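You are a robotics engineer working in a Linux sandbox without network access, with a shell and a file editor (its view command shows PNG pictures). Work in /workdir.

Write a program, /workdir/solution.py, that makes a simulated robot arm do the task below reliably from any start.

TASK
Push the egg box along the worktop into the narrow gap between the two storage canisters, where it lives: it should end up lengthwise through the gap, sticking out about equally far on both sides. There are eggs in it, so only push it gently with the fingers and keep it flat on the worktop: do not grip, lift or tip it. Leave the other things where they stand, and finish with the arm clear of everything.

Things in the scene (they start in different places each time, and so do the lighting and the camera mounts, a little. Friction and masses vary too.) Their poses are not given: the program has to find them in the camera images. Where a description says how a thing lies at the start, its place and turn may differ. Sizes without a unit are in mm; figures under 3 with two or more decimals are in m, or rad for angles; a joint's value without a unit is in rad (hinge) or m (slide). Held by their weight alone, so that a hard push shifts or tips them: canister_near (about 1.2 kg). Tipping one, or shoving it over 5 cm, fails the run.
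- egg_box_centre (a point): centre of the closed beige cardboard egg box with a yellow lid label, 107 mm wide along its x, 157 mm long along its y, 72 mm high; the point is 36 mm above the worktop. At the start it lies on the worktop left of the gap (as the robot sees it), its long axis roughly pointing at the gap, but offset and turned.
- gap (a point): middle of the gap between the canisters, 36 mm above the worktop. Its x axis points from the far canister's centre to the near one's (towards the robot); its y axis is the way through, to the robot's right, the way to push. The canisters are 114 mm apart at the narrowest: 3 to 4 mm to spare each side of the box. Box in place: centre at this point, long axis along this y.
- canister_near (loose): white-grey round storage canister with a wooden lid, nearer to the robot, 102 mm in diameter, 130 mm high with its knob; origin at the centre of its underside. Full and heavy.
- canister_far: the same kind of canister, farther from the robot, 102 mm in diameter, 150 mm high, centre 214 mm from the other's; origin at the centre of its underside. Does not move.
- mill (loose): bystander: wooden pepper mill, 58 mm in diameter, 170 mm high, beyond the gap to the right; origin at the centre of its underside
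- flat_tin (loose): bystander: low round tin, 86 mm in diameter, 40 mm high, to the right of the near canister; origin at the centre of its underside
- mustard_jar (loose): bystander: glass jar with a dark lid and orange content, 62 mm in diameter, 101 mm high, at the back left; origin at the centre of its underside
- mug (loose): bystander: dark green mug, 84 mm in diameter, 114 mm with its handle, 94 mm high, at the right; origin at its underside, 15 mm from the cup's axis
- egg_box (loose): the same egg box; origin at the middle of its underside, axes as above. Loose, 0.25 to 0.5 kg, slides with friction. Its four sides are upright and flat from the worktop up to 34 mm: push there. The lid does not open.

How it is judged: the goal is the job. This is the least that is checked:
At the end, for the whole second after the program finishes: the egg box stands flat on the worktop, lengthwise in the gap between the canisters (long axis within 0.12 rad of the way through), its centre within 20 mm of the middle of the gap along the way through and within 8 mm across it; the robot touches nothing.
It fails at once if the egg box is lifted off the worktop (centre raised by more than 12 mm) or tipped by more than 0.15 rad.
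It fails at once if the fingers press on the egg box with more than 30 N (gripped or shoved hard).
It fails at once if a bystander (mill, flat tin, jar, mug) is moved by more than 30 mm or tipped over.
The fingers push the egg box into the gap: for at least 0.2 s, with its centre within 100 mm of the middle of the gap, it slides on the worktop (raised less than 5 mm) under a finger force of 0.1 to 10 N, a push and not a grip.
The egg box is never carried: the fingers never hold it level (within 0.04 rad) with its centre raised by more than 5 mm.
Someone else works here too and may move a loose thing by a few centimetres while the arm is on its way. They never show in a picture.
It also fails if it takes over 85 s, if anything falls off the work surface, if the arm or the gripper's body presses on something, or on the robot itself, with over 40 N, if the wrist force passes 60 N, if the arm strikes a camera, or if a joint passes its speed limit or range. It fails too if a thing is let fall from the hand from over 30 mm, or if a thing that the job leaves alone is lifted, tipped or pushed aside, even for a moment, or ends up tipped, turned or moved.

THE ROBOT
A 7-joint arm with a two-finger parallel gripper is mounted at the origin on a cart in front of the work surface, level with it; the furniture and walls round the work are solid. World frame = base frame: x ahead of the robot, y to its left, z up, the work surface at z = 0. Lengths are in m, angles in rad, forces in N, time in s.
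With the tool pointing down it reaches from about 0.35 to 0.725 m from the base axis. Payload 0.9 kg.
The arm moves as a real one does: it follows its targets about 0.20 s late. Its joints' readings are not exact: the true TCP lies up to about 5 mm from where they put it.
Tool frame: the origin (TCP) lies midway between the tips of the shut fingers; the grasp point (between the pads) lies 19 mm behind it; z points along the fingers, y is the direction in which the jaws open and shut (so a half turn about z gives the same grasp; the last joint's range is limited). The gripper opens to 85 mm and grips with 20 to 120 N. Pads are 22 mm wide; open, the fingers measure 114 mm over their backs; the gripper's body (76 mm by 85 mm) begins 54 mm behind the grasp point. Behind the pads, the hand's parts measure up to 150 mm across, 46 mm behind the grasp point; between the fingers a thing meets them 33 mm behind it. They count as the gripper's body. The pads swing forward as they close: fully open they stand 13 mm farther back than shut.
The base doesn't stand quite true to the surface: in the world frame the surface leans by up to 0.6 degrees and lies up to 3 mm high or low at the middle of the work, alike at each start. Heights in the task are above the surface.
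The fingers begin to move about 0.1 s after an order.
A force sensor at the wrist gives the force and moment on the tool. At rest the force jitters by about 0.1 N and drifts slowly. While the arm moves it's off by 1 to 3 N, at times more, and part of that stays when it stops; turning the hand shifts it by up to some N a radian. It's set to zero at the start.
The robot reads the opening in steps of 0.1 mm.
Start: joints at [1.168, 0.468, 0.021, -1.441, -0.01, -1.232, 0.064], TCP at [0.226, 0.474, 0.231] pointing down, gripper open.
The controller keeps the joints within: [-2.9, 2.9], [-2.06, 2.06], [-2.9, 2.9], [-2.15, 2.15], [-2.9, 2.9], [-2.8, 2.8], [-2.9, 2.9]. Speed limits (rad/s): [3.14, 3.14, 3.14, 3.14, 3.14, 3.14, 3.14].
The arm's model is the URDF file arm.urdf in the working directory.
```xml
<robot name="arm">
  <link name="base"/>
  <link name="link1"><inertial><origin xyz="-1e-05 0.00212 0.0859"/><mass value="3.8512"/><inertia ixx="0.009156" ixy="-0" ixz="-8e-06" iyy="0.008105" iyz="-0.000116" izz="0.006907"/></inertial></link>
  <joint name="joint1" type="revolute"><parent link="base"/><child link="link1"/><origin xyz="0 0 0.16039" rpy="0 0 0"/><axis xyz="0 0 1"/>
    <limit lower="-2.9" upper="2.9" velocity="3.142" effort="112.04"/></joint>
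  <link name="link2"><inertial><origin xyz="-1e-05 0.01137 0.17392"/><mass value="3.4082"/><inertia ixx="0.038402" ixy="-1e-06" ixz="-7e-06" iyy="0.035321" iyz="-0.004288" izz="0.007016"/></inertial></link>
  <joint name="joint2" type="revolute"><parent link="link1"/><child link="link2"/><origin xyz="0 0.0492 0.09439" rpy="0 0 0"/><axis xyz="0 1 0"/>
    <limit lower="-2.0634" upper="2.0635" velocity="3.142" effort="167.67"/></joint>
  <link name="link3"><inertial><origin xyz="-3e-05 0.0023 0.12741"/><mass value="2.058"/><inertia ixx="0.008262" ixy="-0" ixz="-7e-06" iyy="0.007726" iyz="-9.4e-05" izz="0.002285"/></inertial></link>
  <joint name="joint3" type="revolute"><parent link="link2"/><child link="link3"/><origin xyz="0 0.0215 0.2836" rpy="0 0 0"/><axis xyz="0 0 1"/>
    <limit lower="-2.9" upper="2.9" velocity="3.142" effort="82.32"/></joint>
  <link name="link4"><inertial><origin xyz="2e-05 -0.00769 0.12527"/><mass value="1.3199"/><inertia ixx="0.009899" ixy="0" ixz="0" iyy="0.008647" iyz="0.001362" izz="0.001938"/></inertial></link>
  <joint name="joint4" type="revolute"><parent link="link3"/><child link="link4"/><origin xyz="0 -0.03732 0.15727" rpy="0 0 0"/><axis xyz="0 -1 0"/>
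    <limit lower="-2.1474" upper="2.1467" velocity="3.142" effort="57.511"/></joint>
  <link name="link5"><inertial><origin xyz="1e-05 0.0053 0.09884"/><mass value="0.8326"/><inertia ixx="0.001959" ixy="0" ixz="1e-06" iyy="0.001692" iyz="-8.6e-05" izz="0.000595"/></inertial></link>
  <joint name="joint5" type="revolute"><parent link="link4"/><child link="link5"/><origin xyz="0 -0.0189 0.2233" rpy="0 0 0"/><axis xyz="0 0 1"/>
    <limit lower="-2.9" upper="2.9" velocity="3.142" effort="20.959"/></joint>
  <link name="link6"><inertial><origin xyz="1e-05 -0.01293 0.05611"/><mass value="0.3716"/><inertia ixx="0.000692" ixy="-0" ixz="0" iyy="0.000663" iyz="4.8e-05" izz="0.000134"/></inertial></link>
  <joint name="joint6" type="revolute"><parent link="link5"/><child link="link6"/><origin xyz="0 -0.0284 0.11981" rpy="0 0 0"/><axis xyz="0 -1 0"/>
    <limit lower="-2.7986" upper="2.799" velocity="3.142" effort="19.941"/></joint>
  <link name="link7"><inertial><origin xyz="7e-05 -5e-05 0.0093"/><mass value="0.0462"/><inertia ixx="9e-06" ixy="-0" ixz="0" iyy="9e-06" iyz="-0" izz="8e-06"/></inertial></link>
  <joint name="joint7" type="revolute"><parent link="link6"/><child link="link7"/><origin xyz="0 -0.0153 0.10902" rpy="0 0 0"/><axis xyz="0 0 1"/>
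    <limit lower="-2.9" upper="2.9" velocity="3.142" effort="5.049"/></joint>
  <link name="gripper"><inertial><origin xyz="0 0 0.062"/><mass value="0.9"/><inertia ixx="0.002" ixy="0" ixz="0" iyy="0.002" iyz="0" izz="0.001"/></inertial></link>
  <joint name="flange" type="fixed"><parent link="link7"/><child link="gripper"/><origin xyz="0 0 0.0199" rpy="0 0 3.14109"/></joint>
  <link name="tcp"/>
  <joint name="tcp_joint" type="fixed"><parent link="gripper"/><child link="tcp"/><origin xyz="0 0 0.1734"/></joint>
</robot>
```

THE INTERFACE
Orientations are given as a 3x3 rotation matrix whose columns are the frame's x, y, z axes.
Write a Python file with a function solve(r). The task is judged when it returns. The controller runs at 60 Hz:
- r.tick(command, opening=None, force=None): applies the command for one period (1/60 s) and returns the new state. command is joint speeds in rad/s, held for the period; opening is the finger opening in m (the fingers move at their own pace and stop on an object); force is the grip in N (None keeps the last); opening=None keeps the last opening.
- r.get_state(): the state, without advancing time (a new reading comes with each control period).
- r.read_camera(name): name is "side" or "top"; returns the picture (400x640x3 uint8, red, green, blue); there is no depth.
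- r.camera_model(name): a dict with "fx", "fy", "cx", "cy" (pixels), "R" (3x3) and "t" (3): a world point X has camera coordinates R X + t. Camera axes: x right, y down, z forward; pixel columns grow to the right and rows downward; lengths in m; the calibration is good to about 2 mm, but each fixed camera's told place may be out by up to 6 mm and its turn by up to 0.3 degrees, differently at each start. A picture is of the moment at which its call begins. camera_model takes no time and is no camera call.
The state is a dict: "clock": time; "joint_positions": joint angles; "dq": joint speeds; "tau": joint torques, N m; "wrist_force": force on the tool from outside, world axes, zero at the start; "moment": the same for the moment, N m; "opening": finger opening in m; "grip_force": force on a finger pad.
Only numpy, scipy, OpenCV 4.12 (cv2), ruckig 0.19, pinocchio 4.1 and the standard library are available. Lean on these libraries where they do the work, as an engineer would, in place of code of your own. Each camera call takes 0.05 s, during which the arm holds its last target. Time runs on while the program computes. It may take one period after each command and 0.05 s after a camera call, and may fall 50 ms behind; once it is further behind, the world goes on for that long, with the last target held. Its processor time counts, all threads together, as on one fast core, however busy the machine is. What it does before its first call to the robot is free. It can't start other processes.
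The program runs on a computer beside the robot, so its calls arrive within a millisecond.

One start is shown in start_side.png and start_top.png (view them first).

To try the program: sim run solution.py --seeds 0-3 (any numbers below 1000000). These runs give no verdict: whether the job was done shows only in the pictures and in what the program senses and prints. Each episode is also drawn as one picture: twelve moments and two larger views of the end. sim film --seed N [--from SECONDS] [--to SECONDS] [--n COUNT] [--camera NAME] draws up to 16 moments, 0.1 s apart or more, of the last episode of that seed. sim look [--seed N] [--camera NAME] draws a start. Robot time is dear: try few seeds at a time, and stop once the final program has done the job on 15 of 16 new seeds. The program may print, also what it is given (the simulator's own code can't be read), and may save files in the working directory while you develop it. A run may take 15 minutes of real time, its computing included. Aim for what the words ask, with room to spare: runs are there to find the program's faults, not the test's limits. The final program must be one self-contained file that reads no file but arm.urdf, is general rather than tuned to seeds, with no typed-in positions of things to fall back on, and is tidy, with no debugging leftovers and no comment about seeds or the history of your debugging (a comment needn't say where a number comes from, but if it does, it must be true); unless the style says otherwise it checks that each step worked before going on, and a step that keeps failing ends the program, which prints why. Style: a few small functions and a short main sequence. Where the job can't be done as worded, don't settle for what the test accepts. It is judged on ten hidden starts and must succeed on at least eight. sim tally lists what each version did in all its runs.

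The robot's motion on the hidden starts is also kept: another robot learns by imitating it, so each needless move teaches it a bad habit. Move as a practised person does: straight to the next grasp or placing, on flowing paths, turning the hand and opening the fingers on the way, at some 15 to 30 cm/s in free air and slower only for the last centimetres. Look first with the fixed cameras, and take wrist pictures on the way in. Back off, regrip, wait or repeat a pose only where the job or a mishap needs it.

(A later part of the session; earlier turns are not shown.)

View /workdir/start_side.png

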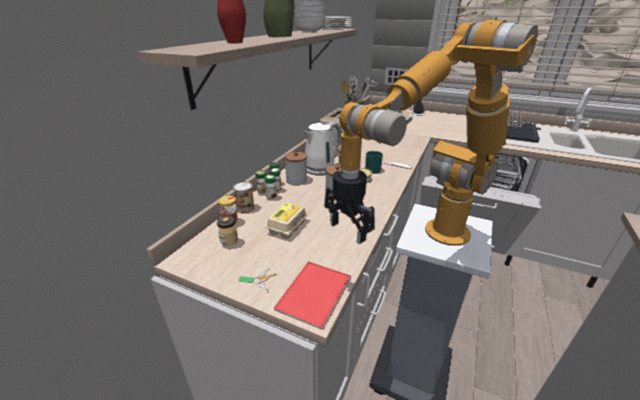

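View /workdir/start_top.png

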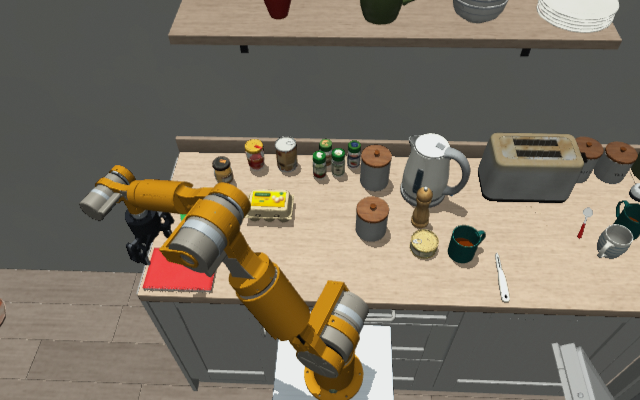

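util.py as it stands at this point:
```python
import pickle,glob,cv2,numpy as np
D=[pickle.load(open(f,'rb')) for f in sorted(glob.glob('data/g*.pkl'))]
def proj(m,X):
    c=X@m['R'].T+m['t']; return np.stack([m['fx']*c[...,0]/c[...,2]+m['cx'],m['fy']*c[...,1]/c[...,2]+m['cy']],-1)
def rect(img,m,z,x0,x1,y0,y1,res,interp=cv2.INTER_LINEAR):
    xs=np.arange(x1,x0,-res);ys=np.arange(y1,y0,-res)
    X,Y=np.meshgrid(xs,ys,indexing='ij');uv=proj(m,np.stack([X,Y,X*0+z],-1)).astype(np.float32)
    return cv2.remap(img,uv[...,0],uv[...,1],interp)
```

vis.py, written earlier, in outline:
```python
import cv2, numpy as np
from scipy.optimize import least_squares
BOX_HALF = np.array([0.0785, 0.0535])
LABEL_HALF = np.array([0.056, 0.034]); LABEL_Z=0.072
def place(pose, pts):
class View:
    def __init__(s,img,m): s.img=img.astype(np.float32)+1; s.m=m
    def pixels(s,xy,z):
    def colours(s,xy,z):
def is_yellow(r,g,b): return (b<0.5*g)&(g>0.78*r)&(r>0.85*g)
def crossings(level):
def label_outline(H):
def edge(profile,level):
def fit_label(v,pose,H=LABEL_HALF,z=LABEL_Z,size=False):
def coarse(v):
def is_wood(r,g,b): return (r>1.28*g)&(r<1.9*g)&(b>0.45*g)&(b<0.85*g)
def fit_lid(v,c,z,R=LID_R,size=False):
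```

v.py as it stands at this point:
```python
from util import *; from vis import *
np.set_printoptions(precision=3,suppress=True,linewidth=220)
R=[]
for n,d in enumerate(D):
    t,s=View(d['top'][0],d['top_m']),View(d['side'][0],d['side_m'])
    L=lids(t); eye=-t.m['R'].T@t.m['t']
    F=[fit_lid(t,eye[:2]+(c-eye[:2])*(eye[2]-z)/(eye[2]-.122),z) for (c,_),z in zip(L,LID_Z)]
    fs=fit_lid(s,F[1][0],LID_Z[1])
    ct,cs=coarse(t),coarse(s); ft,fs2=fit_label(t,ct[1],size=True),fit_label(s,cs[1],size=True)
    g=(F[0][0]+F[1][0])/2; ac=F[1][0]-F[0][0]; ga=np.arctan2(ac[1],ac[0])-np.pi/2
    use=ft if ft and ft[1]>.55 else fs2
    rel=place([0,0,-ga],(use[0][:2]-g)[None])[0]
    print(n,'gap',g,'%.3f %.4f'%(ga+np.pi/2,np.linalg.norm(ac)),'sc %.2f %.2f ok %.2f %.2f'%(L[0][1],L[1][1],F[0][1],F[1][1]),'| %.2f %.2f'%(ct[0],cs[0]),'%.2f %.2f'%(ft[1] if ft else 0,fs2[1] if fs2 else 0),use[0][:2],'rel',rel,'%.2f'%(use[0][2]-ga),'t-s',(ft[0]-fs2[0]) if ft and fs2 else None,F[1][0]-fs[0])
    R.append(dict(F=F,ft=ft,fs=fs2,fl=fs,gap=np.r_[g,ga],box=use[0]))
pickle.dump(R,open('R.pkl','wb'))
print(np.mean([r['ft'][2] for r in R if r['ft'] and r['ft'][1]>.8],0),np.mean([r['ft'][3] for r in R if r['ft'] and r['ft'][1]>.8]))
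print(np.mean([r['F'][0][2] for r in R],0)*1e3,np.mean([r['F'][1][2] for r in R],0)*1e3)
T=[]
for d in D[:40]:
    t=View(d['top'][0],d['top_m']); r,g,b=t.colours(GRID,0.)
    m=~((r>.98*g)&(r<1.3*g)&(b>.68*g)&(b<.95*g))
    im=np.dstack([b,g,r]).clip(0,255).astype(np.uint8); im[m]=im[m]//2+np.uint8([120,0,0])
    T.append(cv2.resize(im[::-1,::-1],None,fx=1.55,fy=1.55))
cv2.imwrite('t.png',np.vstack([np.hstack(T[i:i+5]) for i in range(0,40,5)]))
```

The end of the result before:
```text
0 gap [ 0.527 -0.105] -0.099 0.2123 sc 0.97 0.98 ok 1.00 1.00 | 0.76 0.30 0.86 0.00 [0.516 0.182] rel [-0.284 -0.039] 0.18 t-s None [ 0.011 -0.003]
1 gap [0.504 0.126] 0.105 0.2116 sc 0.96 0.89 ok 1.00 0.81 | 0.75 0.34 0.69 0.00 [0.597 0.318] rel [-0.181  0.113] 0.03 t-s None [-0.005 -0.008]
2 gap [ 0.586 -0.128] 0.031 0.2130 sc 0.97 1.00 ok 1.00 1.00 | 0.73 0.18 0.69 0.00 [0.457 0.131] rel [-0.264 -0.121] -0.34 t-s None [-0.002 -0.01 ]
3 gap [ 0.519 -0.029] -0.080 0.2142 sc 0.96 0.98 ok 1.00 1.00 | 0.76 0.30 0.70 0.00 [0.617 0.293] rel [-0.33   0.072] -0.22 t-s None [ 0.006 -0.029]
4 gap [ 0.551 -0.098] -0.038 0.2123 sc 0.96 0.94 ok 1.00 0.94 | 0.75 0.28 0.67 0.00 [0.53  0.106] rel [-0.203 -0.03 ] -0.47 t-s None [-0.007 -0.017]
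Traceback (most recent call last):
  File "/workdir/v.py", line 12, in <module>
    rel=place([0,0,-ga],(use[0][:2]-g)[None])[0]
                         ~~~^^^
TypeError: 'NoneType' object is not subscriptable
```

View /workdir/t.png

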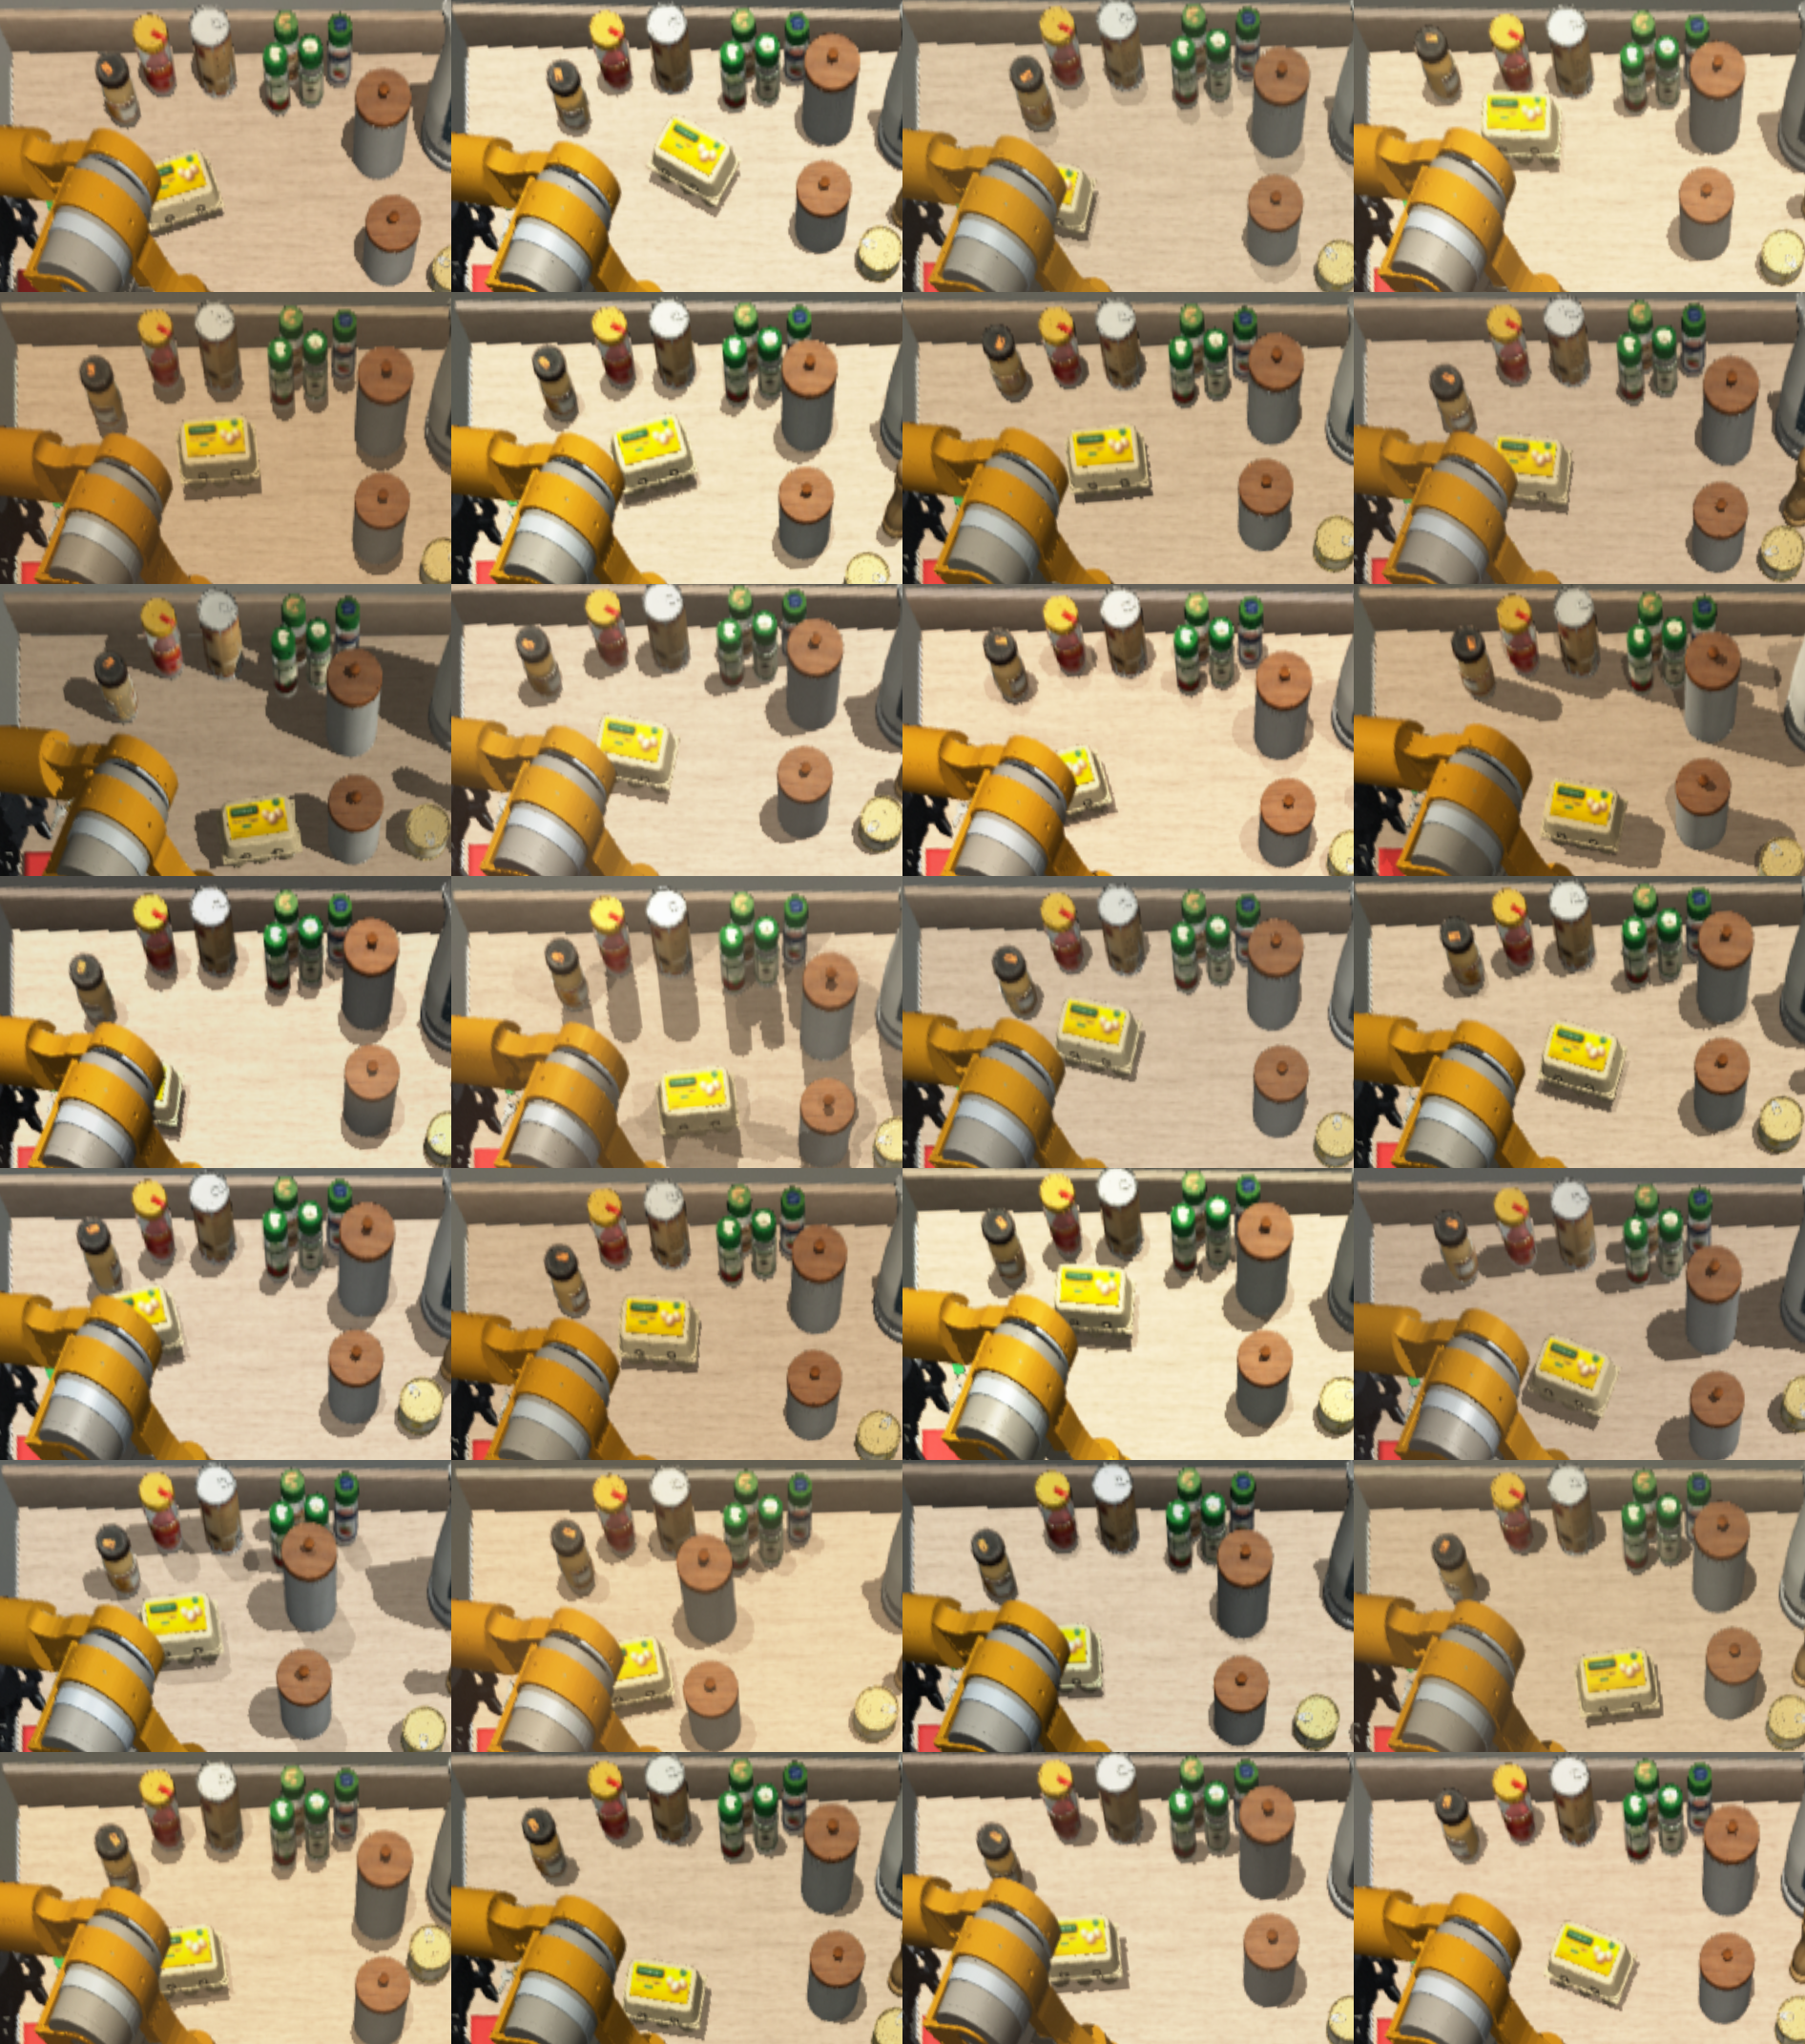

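```bash
cd /workdir; sed -i 's/^def is_yellow.*/def is_yellow(r,g,b): return (b<0.6*g)\&(g>0.78*r)\&(r>0.85*g)/' vis.py
sed -i 's/use=ft if ft and ft\[1\]>.55 else fs2/use=ft if ft and ft[1]>.55 else (fs2 or (cs[1],0))/' v.py; python v.py; cat > v2.py <<'E'
from util import *; from vis import *
R=pickle.load(open('R.pkl','rb'))
ax=np.arange(-100,100)*.001; P=np.stack(np.meshgrid(-ax,-ax,indexing='ij'),-1)
def avg(cam,key,z,rot=True):
    A=[]
    for d,r in zip(D,R):
        p=key(r)
        if p is None: continue
        v=View(d[cam][0],d[cam+'_m']); A.append(np.dstack(v.colours(place(p,P.reshape(-1,2)).reshape(200,200,2),z)[::-1]))
    return cv2.resize(np.mean(A,0),None,fx=3,fy=3).clip(0,255).astype(np.uint8)
kb=lambda k:(lambda r: r[k][0]+[0,0,np.pi/2] if r[k] and r[k][1]>.6 else None)
def box(im,hx,hy):
    cv2.rectangle(im,(int(301-3*hy),int(301-3*hx)),(int(301+3*hy),int(301+3*hx)),(0,0,255),1);return im
def circ(im,r): cv2.circle(im,(301,301),int(3*r),(0,0,255),1);return im
kl=lambda j:(lambda r: np.r_[r['F'][j][0],0])
cv2.imwrite('z.png',np.vstack([np.hstack([box(avg('top',kb('ft'),.072),34,56),box(avg('top',kb('ft'),.034),53.5,78.5),box(avg('side',kb('fs'),.072),34,56)]),
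 np.hstack([circ(avg('top',kl(0),.112),51),circ(avg('top',kl(0),0.),50),box(avg('side',kb('fs'),.034),53.5,78.5)]),
 np.hstack([circ(avg('top',kl(1),.132),51),circ(avg('top',kl(1),0.),50),box(avg('top',kb('ft'),.0),53.5,78.5)])]))
E
python v2.py
```

View /workdir/t.png

View /workdir/z.png

```text
0 gap [ 0.527 -0.105] -0.099 0.2123 sc 0.97 0.98 ok 1.00 1.00 | 0.79 0.60 0.71 0.36 [0.517 0.182] rel [-0.284 -0.039] 0.18 t-s [ 0.012 -0.017  0.022] [ 0.011 -0.003]
1 gap [0.504 0.126] 0.105 0.2116 sc 0.96 0.89 ok 1.00 0.81 | 0.78 0.66 0.69 0.69 [0.597 0.318] rel [-0.181  0.113] 0.03 t-s [-0.006  0.009  0.032] [-0.005 -0.008]
2 gap [ 0.586 -0.128] 0.031 0.2130 sc 0.97 1.00 ok 1.00 1.00 | 0.76 0.41 0.69 0.00 [0.457 0.131] rel [-0.264 -0.121] -0.34 t-s None [-0.002 -0.01 ]
3 gap [ 0.519 -0.029] -0.080 0.2142 sc 0.96 0.98 ok 1.00 1.00 | 0.81 0.60 0.70 0.54 [0.617 0.293] rel [-0.33   0.072] -0.22 t-s [ 0.005 -0.008  0.028] [ 0.006 -0.029]
4 gap [ 0.551 -0.098] -0.038 0.2123 sc 0.96 0.94 ok 1.00 0.94 | 0.80 0.60 0.67 0.34 [0.53  0.106] rel [-0.203 -0.03 ] -0.47 t-s [-0.005 -0.005  0.029] [-0.007 -0.017]
5 gap [ 0.509 -0.103] -0.087 0.2102 sc 0.94 0.96 ok 1.00 0.98 | 0.75 0.62 0.47 0.40 [0.456 0.24 ] rel [-0.337 -0.082] -0.02 t-s [-0.009 -0.008  0.033] [-0.006 -0.015]
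6 gap [ 0.551 -0.066] -0.013 0.2141 sc 0.96 0.98 ok 1.00 1.00 | 0.60 0.64 0.49 0.64 [0.481 0.267] rel [-0.332 -0.074] -0.09 t-s [-0.002 -0.018  0.049] [ 0.001 -0.011]
7 gap [ 0.522 -0.053] -0.046 0.2145 sc 0.95 0.98 ok 1.00 1.00 | 0.81 0.50 0.81 0.00 [0.475 0.154] rel [-0.204 -0.057] 0.17 t-s None [ 0.003 -0.012]
8 gap [ 0.585 -0.139] 0.069 0.2134 sc 0.96 0.96 ok 1.00 1.00 | 0.52 0.56 0.54 0.39 [0.556 0.311] rel [-0.45   0.002] 0.23 t-s [ 0.01  -0.015  0.033] [0. 0.]
9 gap [0.502 0.124] 0.069 0.2126 sc 0.96 0.87 ok 1.00 0.83 | 0.39 0.63 0.00 0.60 [0.514 0.296] rel [-0.171  0.025] -0.02 t-s None [-0.002 -0.005]
10 gap [ 0.543 -0.088] -0.068 0.2120 sc 0.98 0.96 ok 1.00 0.94 | 0.77 0.28 0.70 0.00 [0.458 0.127] rel [-0.209 -0.099] 0.05 t-s None [0. 0.]
11 gap [ 0.532 -0.107] -0.090 0.2110 sc 0.96 0.98 ok 1.00 1.00 | 0.76 0.54 0.73 0.00 [0.471 0.219] rel [-0.318 -0.09 ] -0.32 t-s None [-0.008 -0.009]
12 gap [ 0.505 -0.127] 0.091 0.2122 sc 0.95 0.98 ok 1.00 1.00 | 0.61 0.65 0.37 0.53 [0.52  0.265] rel [-0.39   0.051] 0.23 t-s [-0.001 -0.003 -0.013] [-0.004 -0.014]
13 gap [ 0.57  -0.106] -0.064 0.2141 sc 0.96 0.96 ok 1.00 0.94 | 0.80 0.58 0.67 0.31 [0.574 0.146] rel [-0.252 -0.012] -0.43 t-s [-0.002 -0.004  0.003] [-0.004 -0.016]
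14 gap [ 0.544 -0.105] -0.044 0.2139 sc 0.97 0.98 ok 1.00 0.97 | 0.41 0.63 0.23 0.59 [0.498 0.327] rel [-0.43  -0.065] -0.20 t-s [ 0.292 -0.032 -0.399] [ 0.014 -0.019]
15 gap [ 0.556 -0.073] -0.089 0.2122 sc 0.96 0.98 ok 1.00 1.00 | 0.81 0.64 0.70 0.61 [0.638 0.294] rel [-0.373  0.05 ] 0.06 t-s [ 0.004 -0.001  0.026] [ 0.003 -0.016]
16 gap [ 0.532 -0.119] -0.020 0.2119 sc 0.98 0.99 ok 1.00 1.00 | 0.68 0.66 0.60 0.63 [0.573 0.195] rel [-0.314  0.035] 0.13 t-s [-0.01   0.008  0.009] [-0.008 -0.007]
17 gap [ 0.543 -0.07 ] -0.022 0.2133 sc 0.95 0.96 ok 1.00 1.00 | 0.78 0.66 0.74 0.70 [0.569 0.228] rel [-0.299  0.02 ] 0.31 t-s [-0.008  0.001  0.027] [-0.008 -0.013]
18 gap [ 0.557 -0.091] -0.081 0.2115 sc 0.96 0.94 ok 1.00 0.94 | 0.80 0.64 0.66 0.44 [0.558 0.222] rel [-0.313 -0.024] 0.20 t-s [-0.002 -0.002  0.017] [-0.003 -0.018]
19 gap [ 0.514 -0.098] -0.085 0.2118 sc 0.97 0.98 ok 1.00 1.00 | 0.65 0.64 0.64 0.57 [0.539 0.277] rel [-0.376 -0.008] 0.01 t-s [-0.007  0.007  0.042] [-0.004 -0.013]
20 gap [ 0.515 -0.067] 0.014 0.2131 sc 0.97 0.99 ok 1.00 1.00 | 0.70 0.10 0.71 0.00 [0.409 0.116] rel [-0.184 -0.104] 0.16 t-s None [-0.006 -0.014]
21 gap [ 0.568 -0.074] -0.080 0.2152 sc 0.98 0.98 ok 1.00 0.98 | 0.79 0.57 0.81 0.29 [0.557 0.261] rel [-0.333 -0.038] -0.10 t-s [0.021 0.001 0.018] [ 0.023 -0.018]
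22 gap [ 0.509 -0.119] 0.040 0.2134 sc 0.97 0.97 ok 1.00 1.00 | 0.39 0.60 0.00 0.56 [0.492 0.304] rel [-0.423  0.   ] 0.24 t-s None [ 0.003 -0.023]
23 gap [ 0.544 -0.065] -0.078 0.2134 sc 0.97 0.96 ok 1.00 1.00 | 0.66 0.53 0.66 0.00 [0.435 0.171] rel [-0.227 -0.126] -0.08 t-s None [ 0.002 -0.023]
24 gap [ 0.555 -0.097] 0.016 0.2114 sc 0.96 0.95 ok 1.00 0.92 | 0.42 0.66 0.17 0.83 [0.477 0.331] rel [-0.429 -0.071] -0.15 t-s [ 0.289 -0.028 -0.713] [-0.011 -0.002]
25 gap [ 0.493 -0.107] -0.014 0.2104 sc 0.98 0.99 ok 1.00 1.00 | 0.79 0.39 0.69 0.00 [0.447 0.14 ] rel [-0.247 -0.049] 0.14 t-s None [-0.005 -0.017]
26 gap [ 0.553 -0.105] 0.054 0.2125 sc 0.97 0.97 ok 1.00 0.94 | 0.79 0.60 0.70 0.44 [0.575 0.24 ] rel [-0.344  0.041] -0.25 t-s [-0.006 -0.004  0.031] [-0.003 -0.019]
27 gap [ 0.568 -0.094] -0.024 0.2134 sc 0.96 0.95 ok 1.00 0.97 | 0.80 0.60 0.74 0.41 [0.527 0.175] rel [-0.268 -0.047] -0.24 t-s [ 0.01  -0.006  0.021] [ 0.014 -0.018]
28 gap [ 0.566 -0.078] -0.087 0.2136 sc 0.95 0.97 ok 1.00 0.95 | 0.41 0.64 0.00 0.60 [0.578 0.344] rel [-0.422 -0.025] 0.30 t-s None [ 0.007 -0.013]
29 gap [ 0.53  -0.086] -0.035 0.2109 sc 0.97 0.96 ok 1.00 0.98 | 0.77 0.56 0.69 0.17 [0.57  0.216] rel [-0.303  0.03 ] -0.03 t-s [-0.005 -0.007  0.008] [-0.001 -0.023]
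30 gap [ 0.567 -0.08 ] 0.004 0.2150 sc 0.94 0.96 ok 1.00 1.00 | 0.82 0.61 0.80 0.40 [0.627 0.247] rel [-0.327  0.061] -0.07 t-s [0.013 0.006 0.017] [ 0.011 -0.006]
31 gap [ 0.49  -0.079] 0.034 0.2112 sc 0.97 0.97 ok 1.00 0.97 | 0.78 0.62 0.73 0.44 [0.482 0.19 ] rel [-0.269  0.001] -0.39 t-s [-0.018 -0.003  0.017] [-0.014 -0.016]
32 gap [0.518 0.02 ] -0.045 0.2129 sc 0.96 0.96 ok 1.00 0.95 | 0.76 0.57 0.60 0.30 [0.557 0.269] rel [-0.25   0.028] 0.17 t-s [ 0.008 -0.006  0.015] [-0.002 -0.003]
33 gap [0.496 0.112] 0.043 0.2135 sc 0.99 0.97 ok 1.00 0.97 | 0.50 0.62 0.41 0.56 [0.471 0.275] rel [-0.165 -0.018] 0.13 t-s [ 0.003 -0.021 -0.006] [ 0.001 -0.019]
34 gap [ 0.505 -0.04 ] -0.027 0.2135 sc 0.95 0.97 ok 1.00 1.00 | 0.43 0.60 0.19 0.47 [0.498 0.305] rel [-0.345 -0.016] 0.04 t-s [ 0.28   0.    -0.895] [ 0.008 -0.014]
35 gap [ 0.556 -0.101] 0.110 0.2135 sc 0.97 0.98 ok 1.00 0.98 | 0.81 0.35 0.84 0.00 [0.451 0.108] rel [-0.219 -0.082] 0.03 t-s None [ 0.007 -0.024]
36 gap [ 0.488 -0.119] -0.010 0.2114 sc 0.99 1.00 ok 1.00 1.00 | 0.62 0.65 0.39 0.63 [0.487 0.258] rel [-0.377 -0.004] 0.15 t-s [-0.005 -0.012 -0.013] [-0.007 -0.014]
37 gap [ 0.536 -0.117] 0.056 0.2126 sc 0.96 0.95 ok 1.00 1.00 | 0.79 0.45 0.83 0.00 [0.415 0.206] rel [-0.33  -0.103] -0.20 t-s None [-0.005 -0.008]
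38 gap [ 0.568 -0.089] 0.040 0.2143 sc 0.97 0.99 ok 1.00 1.00 | 0.64 0.59 0.47 0.43 [0.495 0.266] rel [-0.358 -0.059] 0.03 t-s [ 0.007 -0.004  0.002] [ 0.008 -0.006]
39 gap [ 0.533 -0.104] -0.031 0.2129 sc 0.96 0.96 ok 1.00 0.97 | 0.77 0.51 0.70 0.00 [0.477 0.16 ] rel [-0.262 -0.064] -0.33 t-s None [-0.003 -0.013]
[-0.001 -0.002] 0.0009670157614847929
[ 1.785 -0.471] [ 2.864 -0.212]
/workdir/vis.py:53: RuntimeWarning: Mean of empty slice.
  if size: return pose,good.mean(),[d[ok&(np.abs(N[:,j])>0)].mean() for j in(0,1)],d[ok].std()
numpy/_core/_methods.py:144: RuntimeWarning: invalid value encountered in scalar divide
  ret = ret.dtype.type(ret / rcount)
numpy/_core/_methods.py:222: RuntimeWarning: Degrees of freedom <= 0 for slice
  ret = _var(a, axis=axis, dtype=dtype, out=out, ddof=ddof,
numpy/_core/_methods.py:180: RuntimeWarning: invalid value encountered in divide
  arrmean = um.true_divide(arrmean, div, out=arrmean,
numpy/_core/_methods.py:214: RuntimeWarning: invalid value encountered in scalar divide
  ret = ret.dtype.type(ret / rcount)
```

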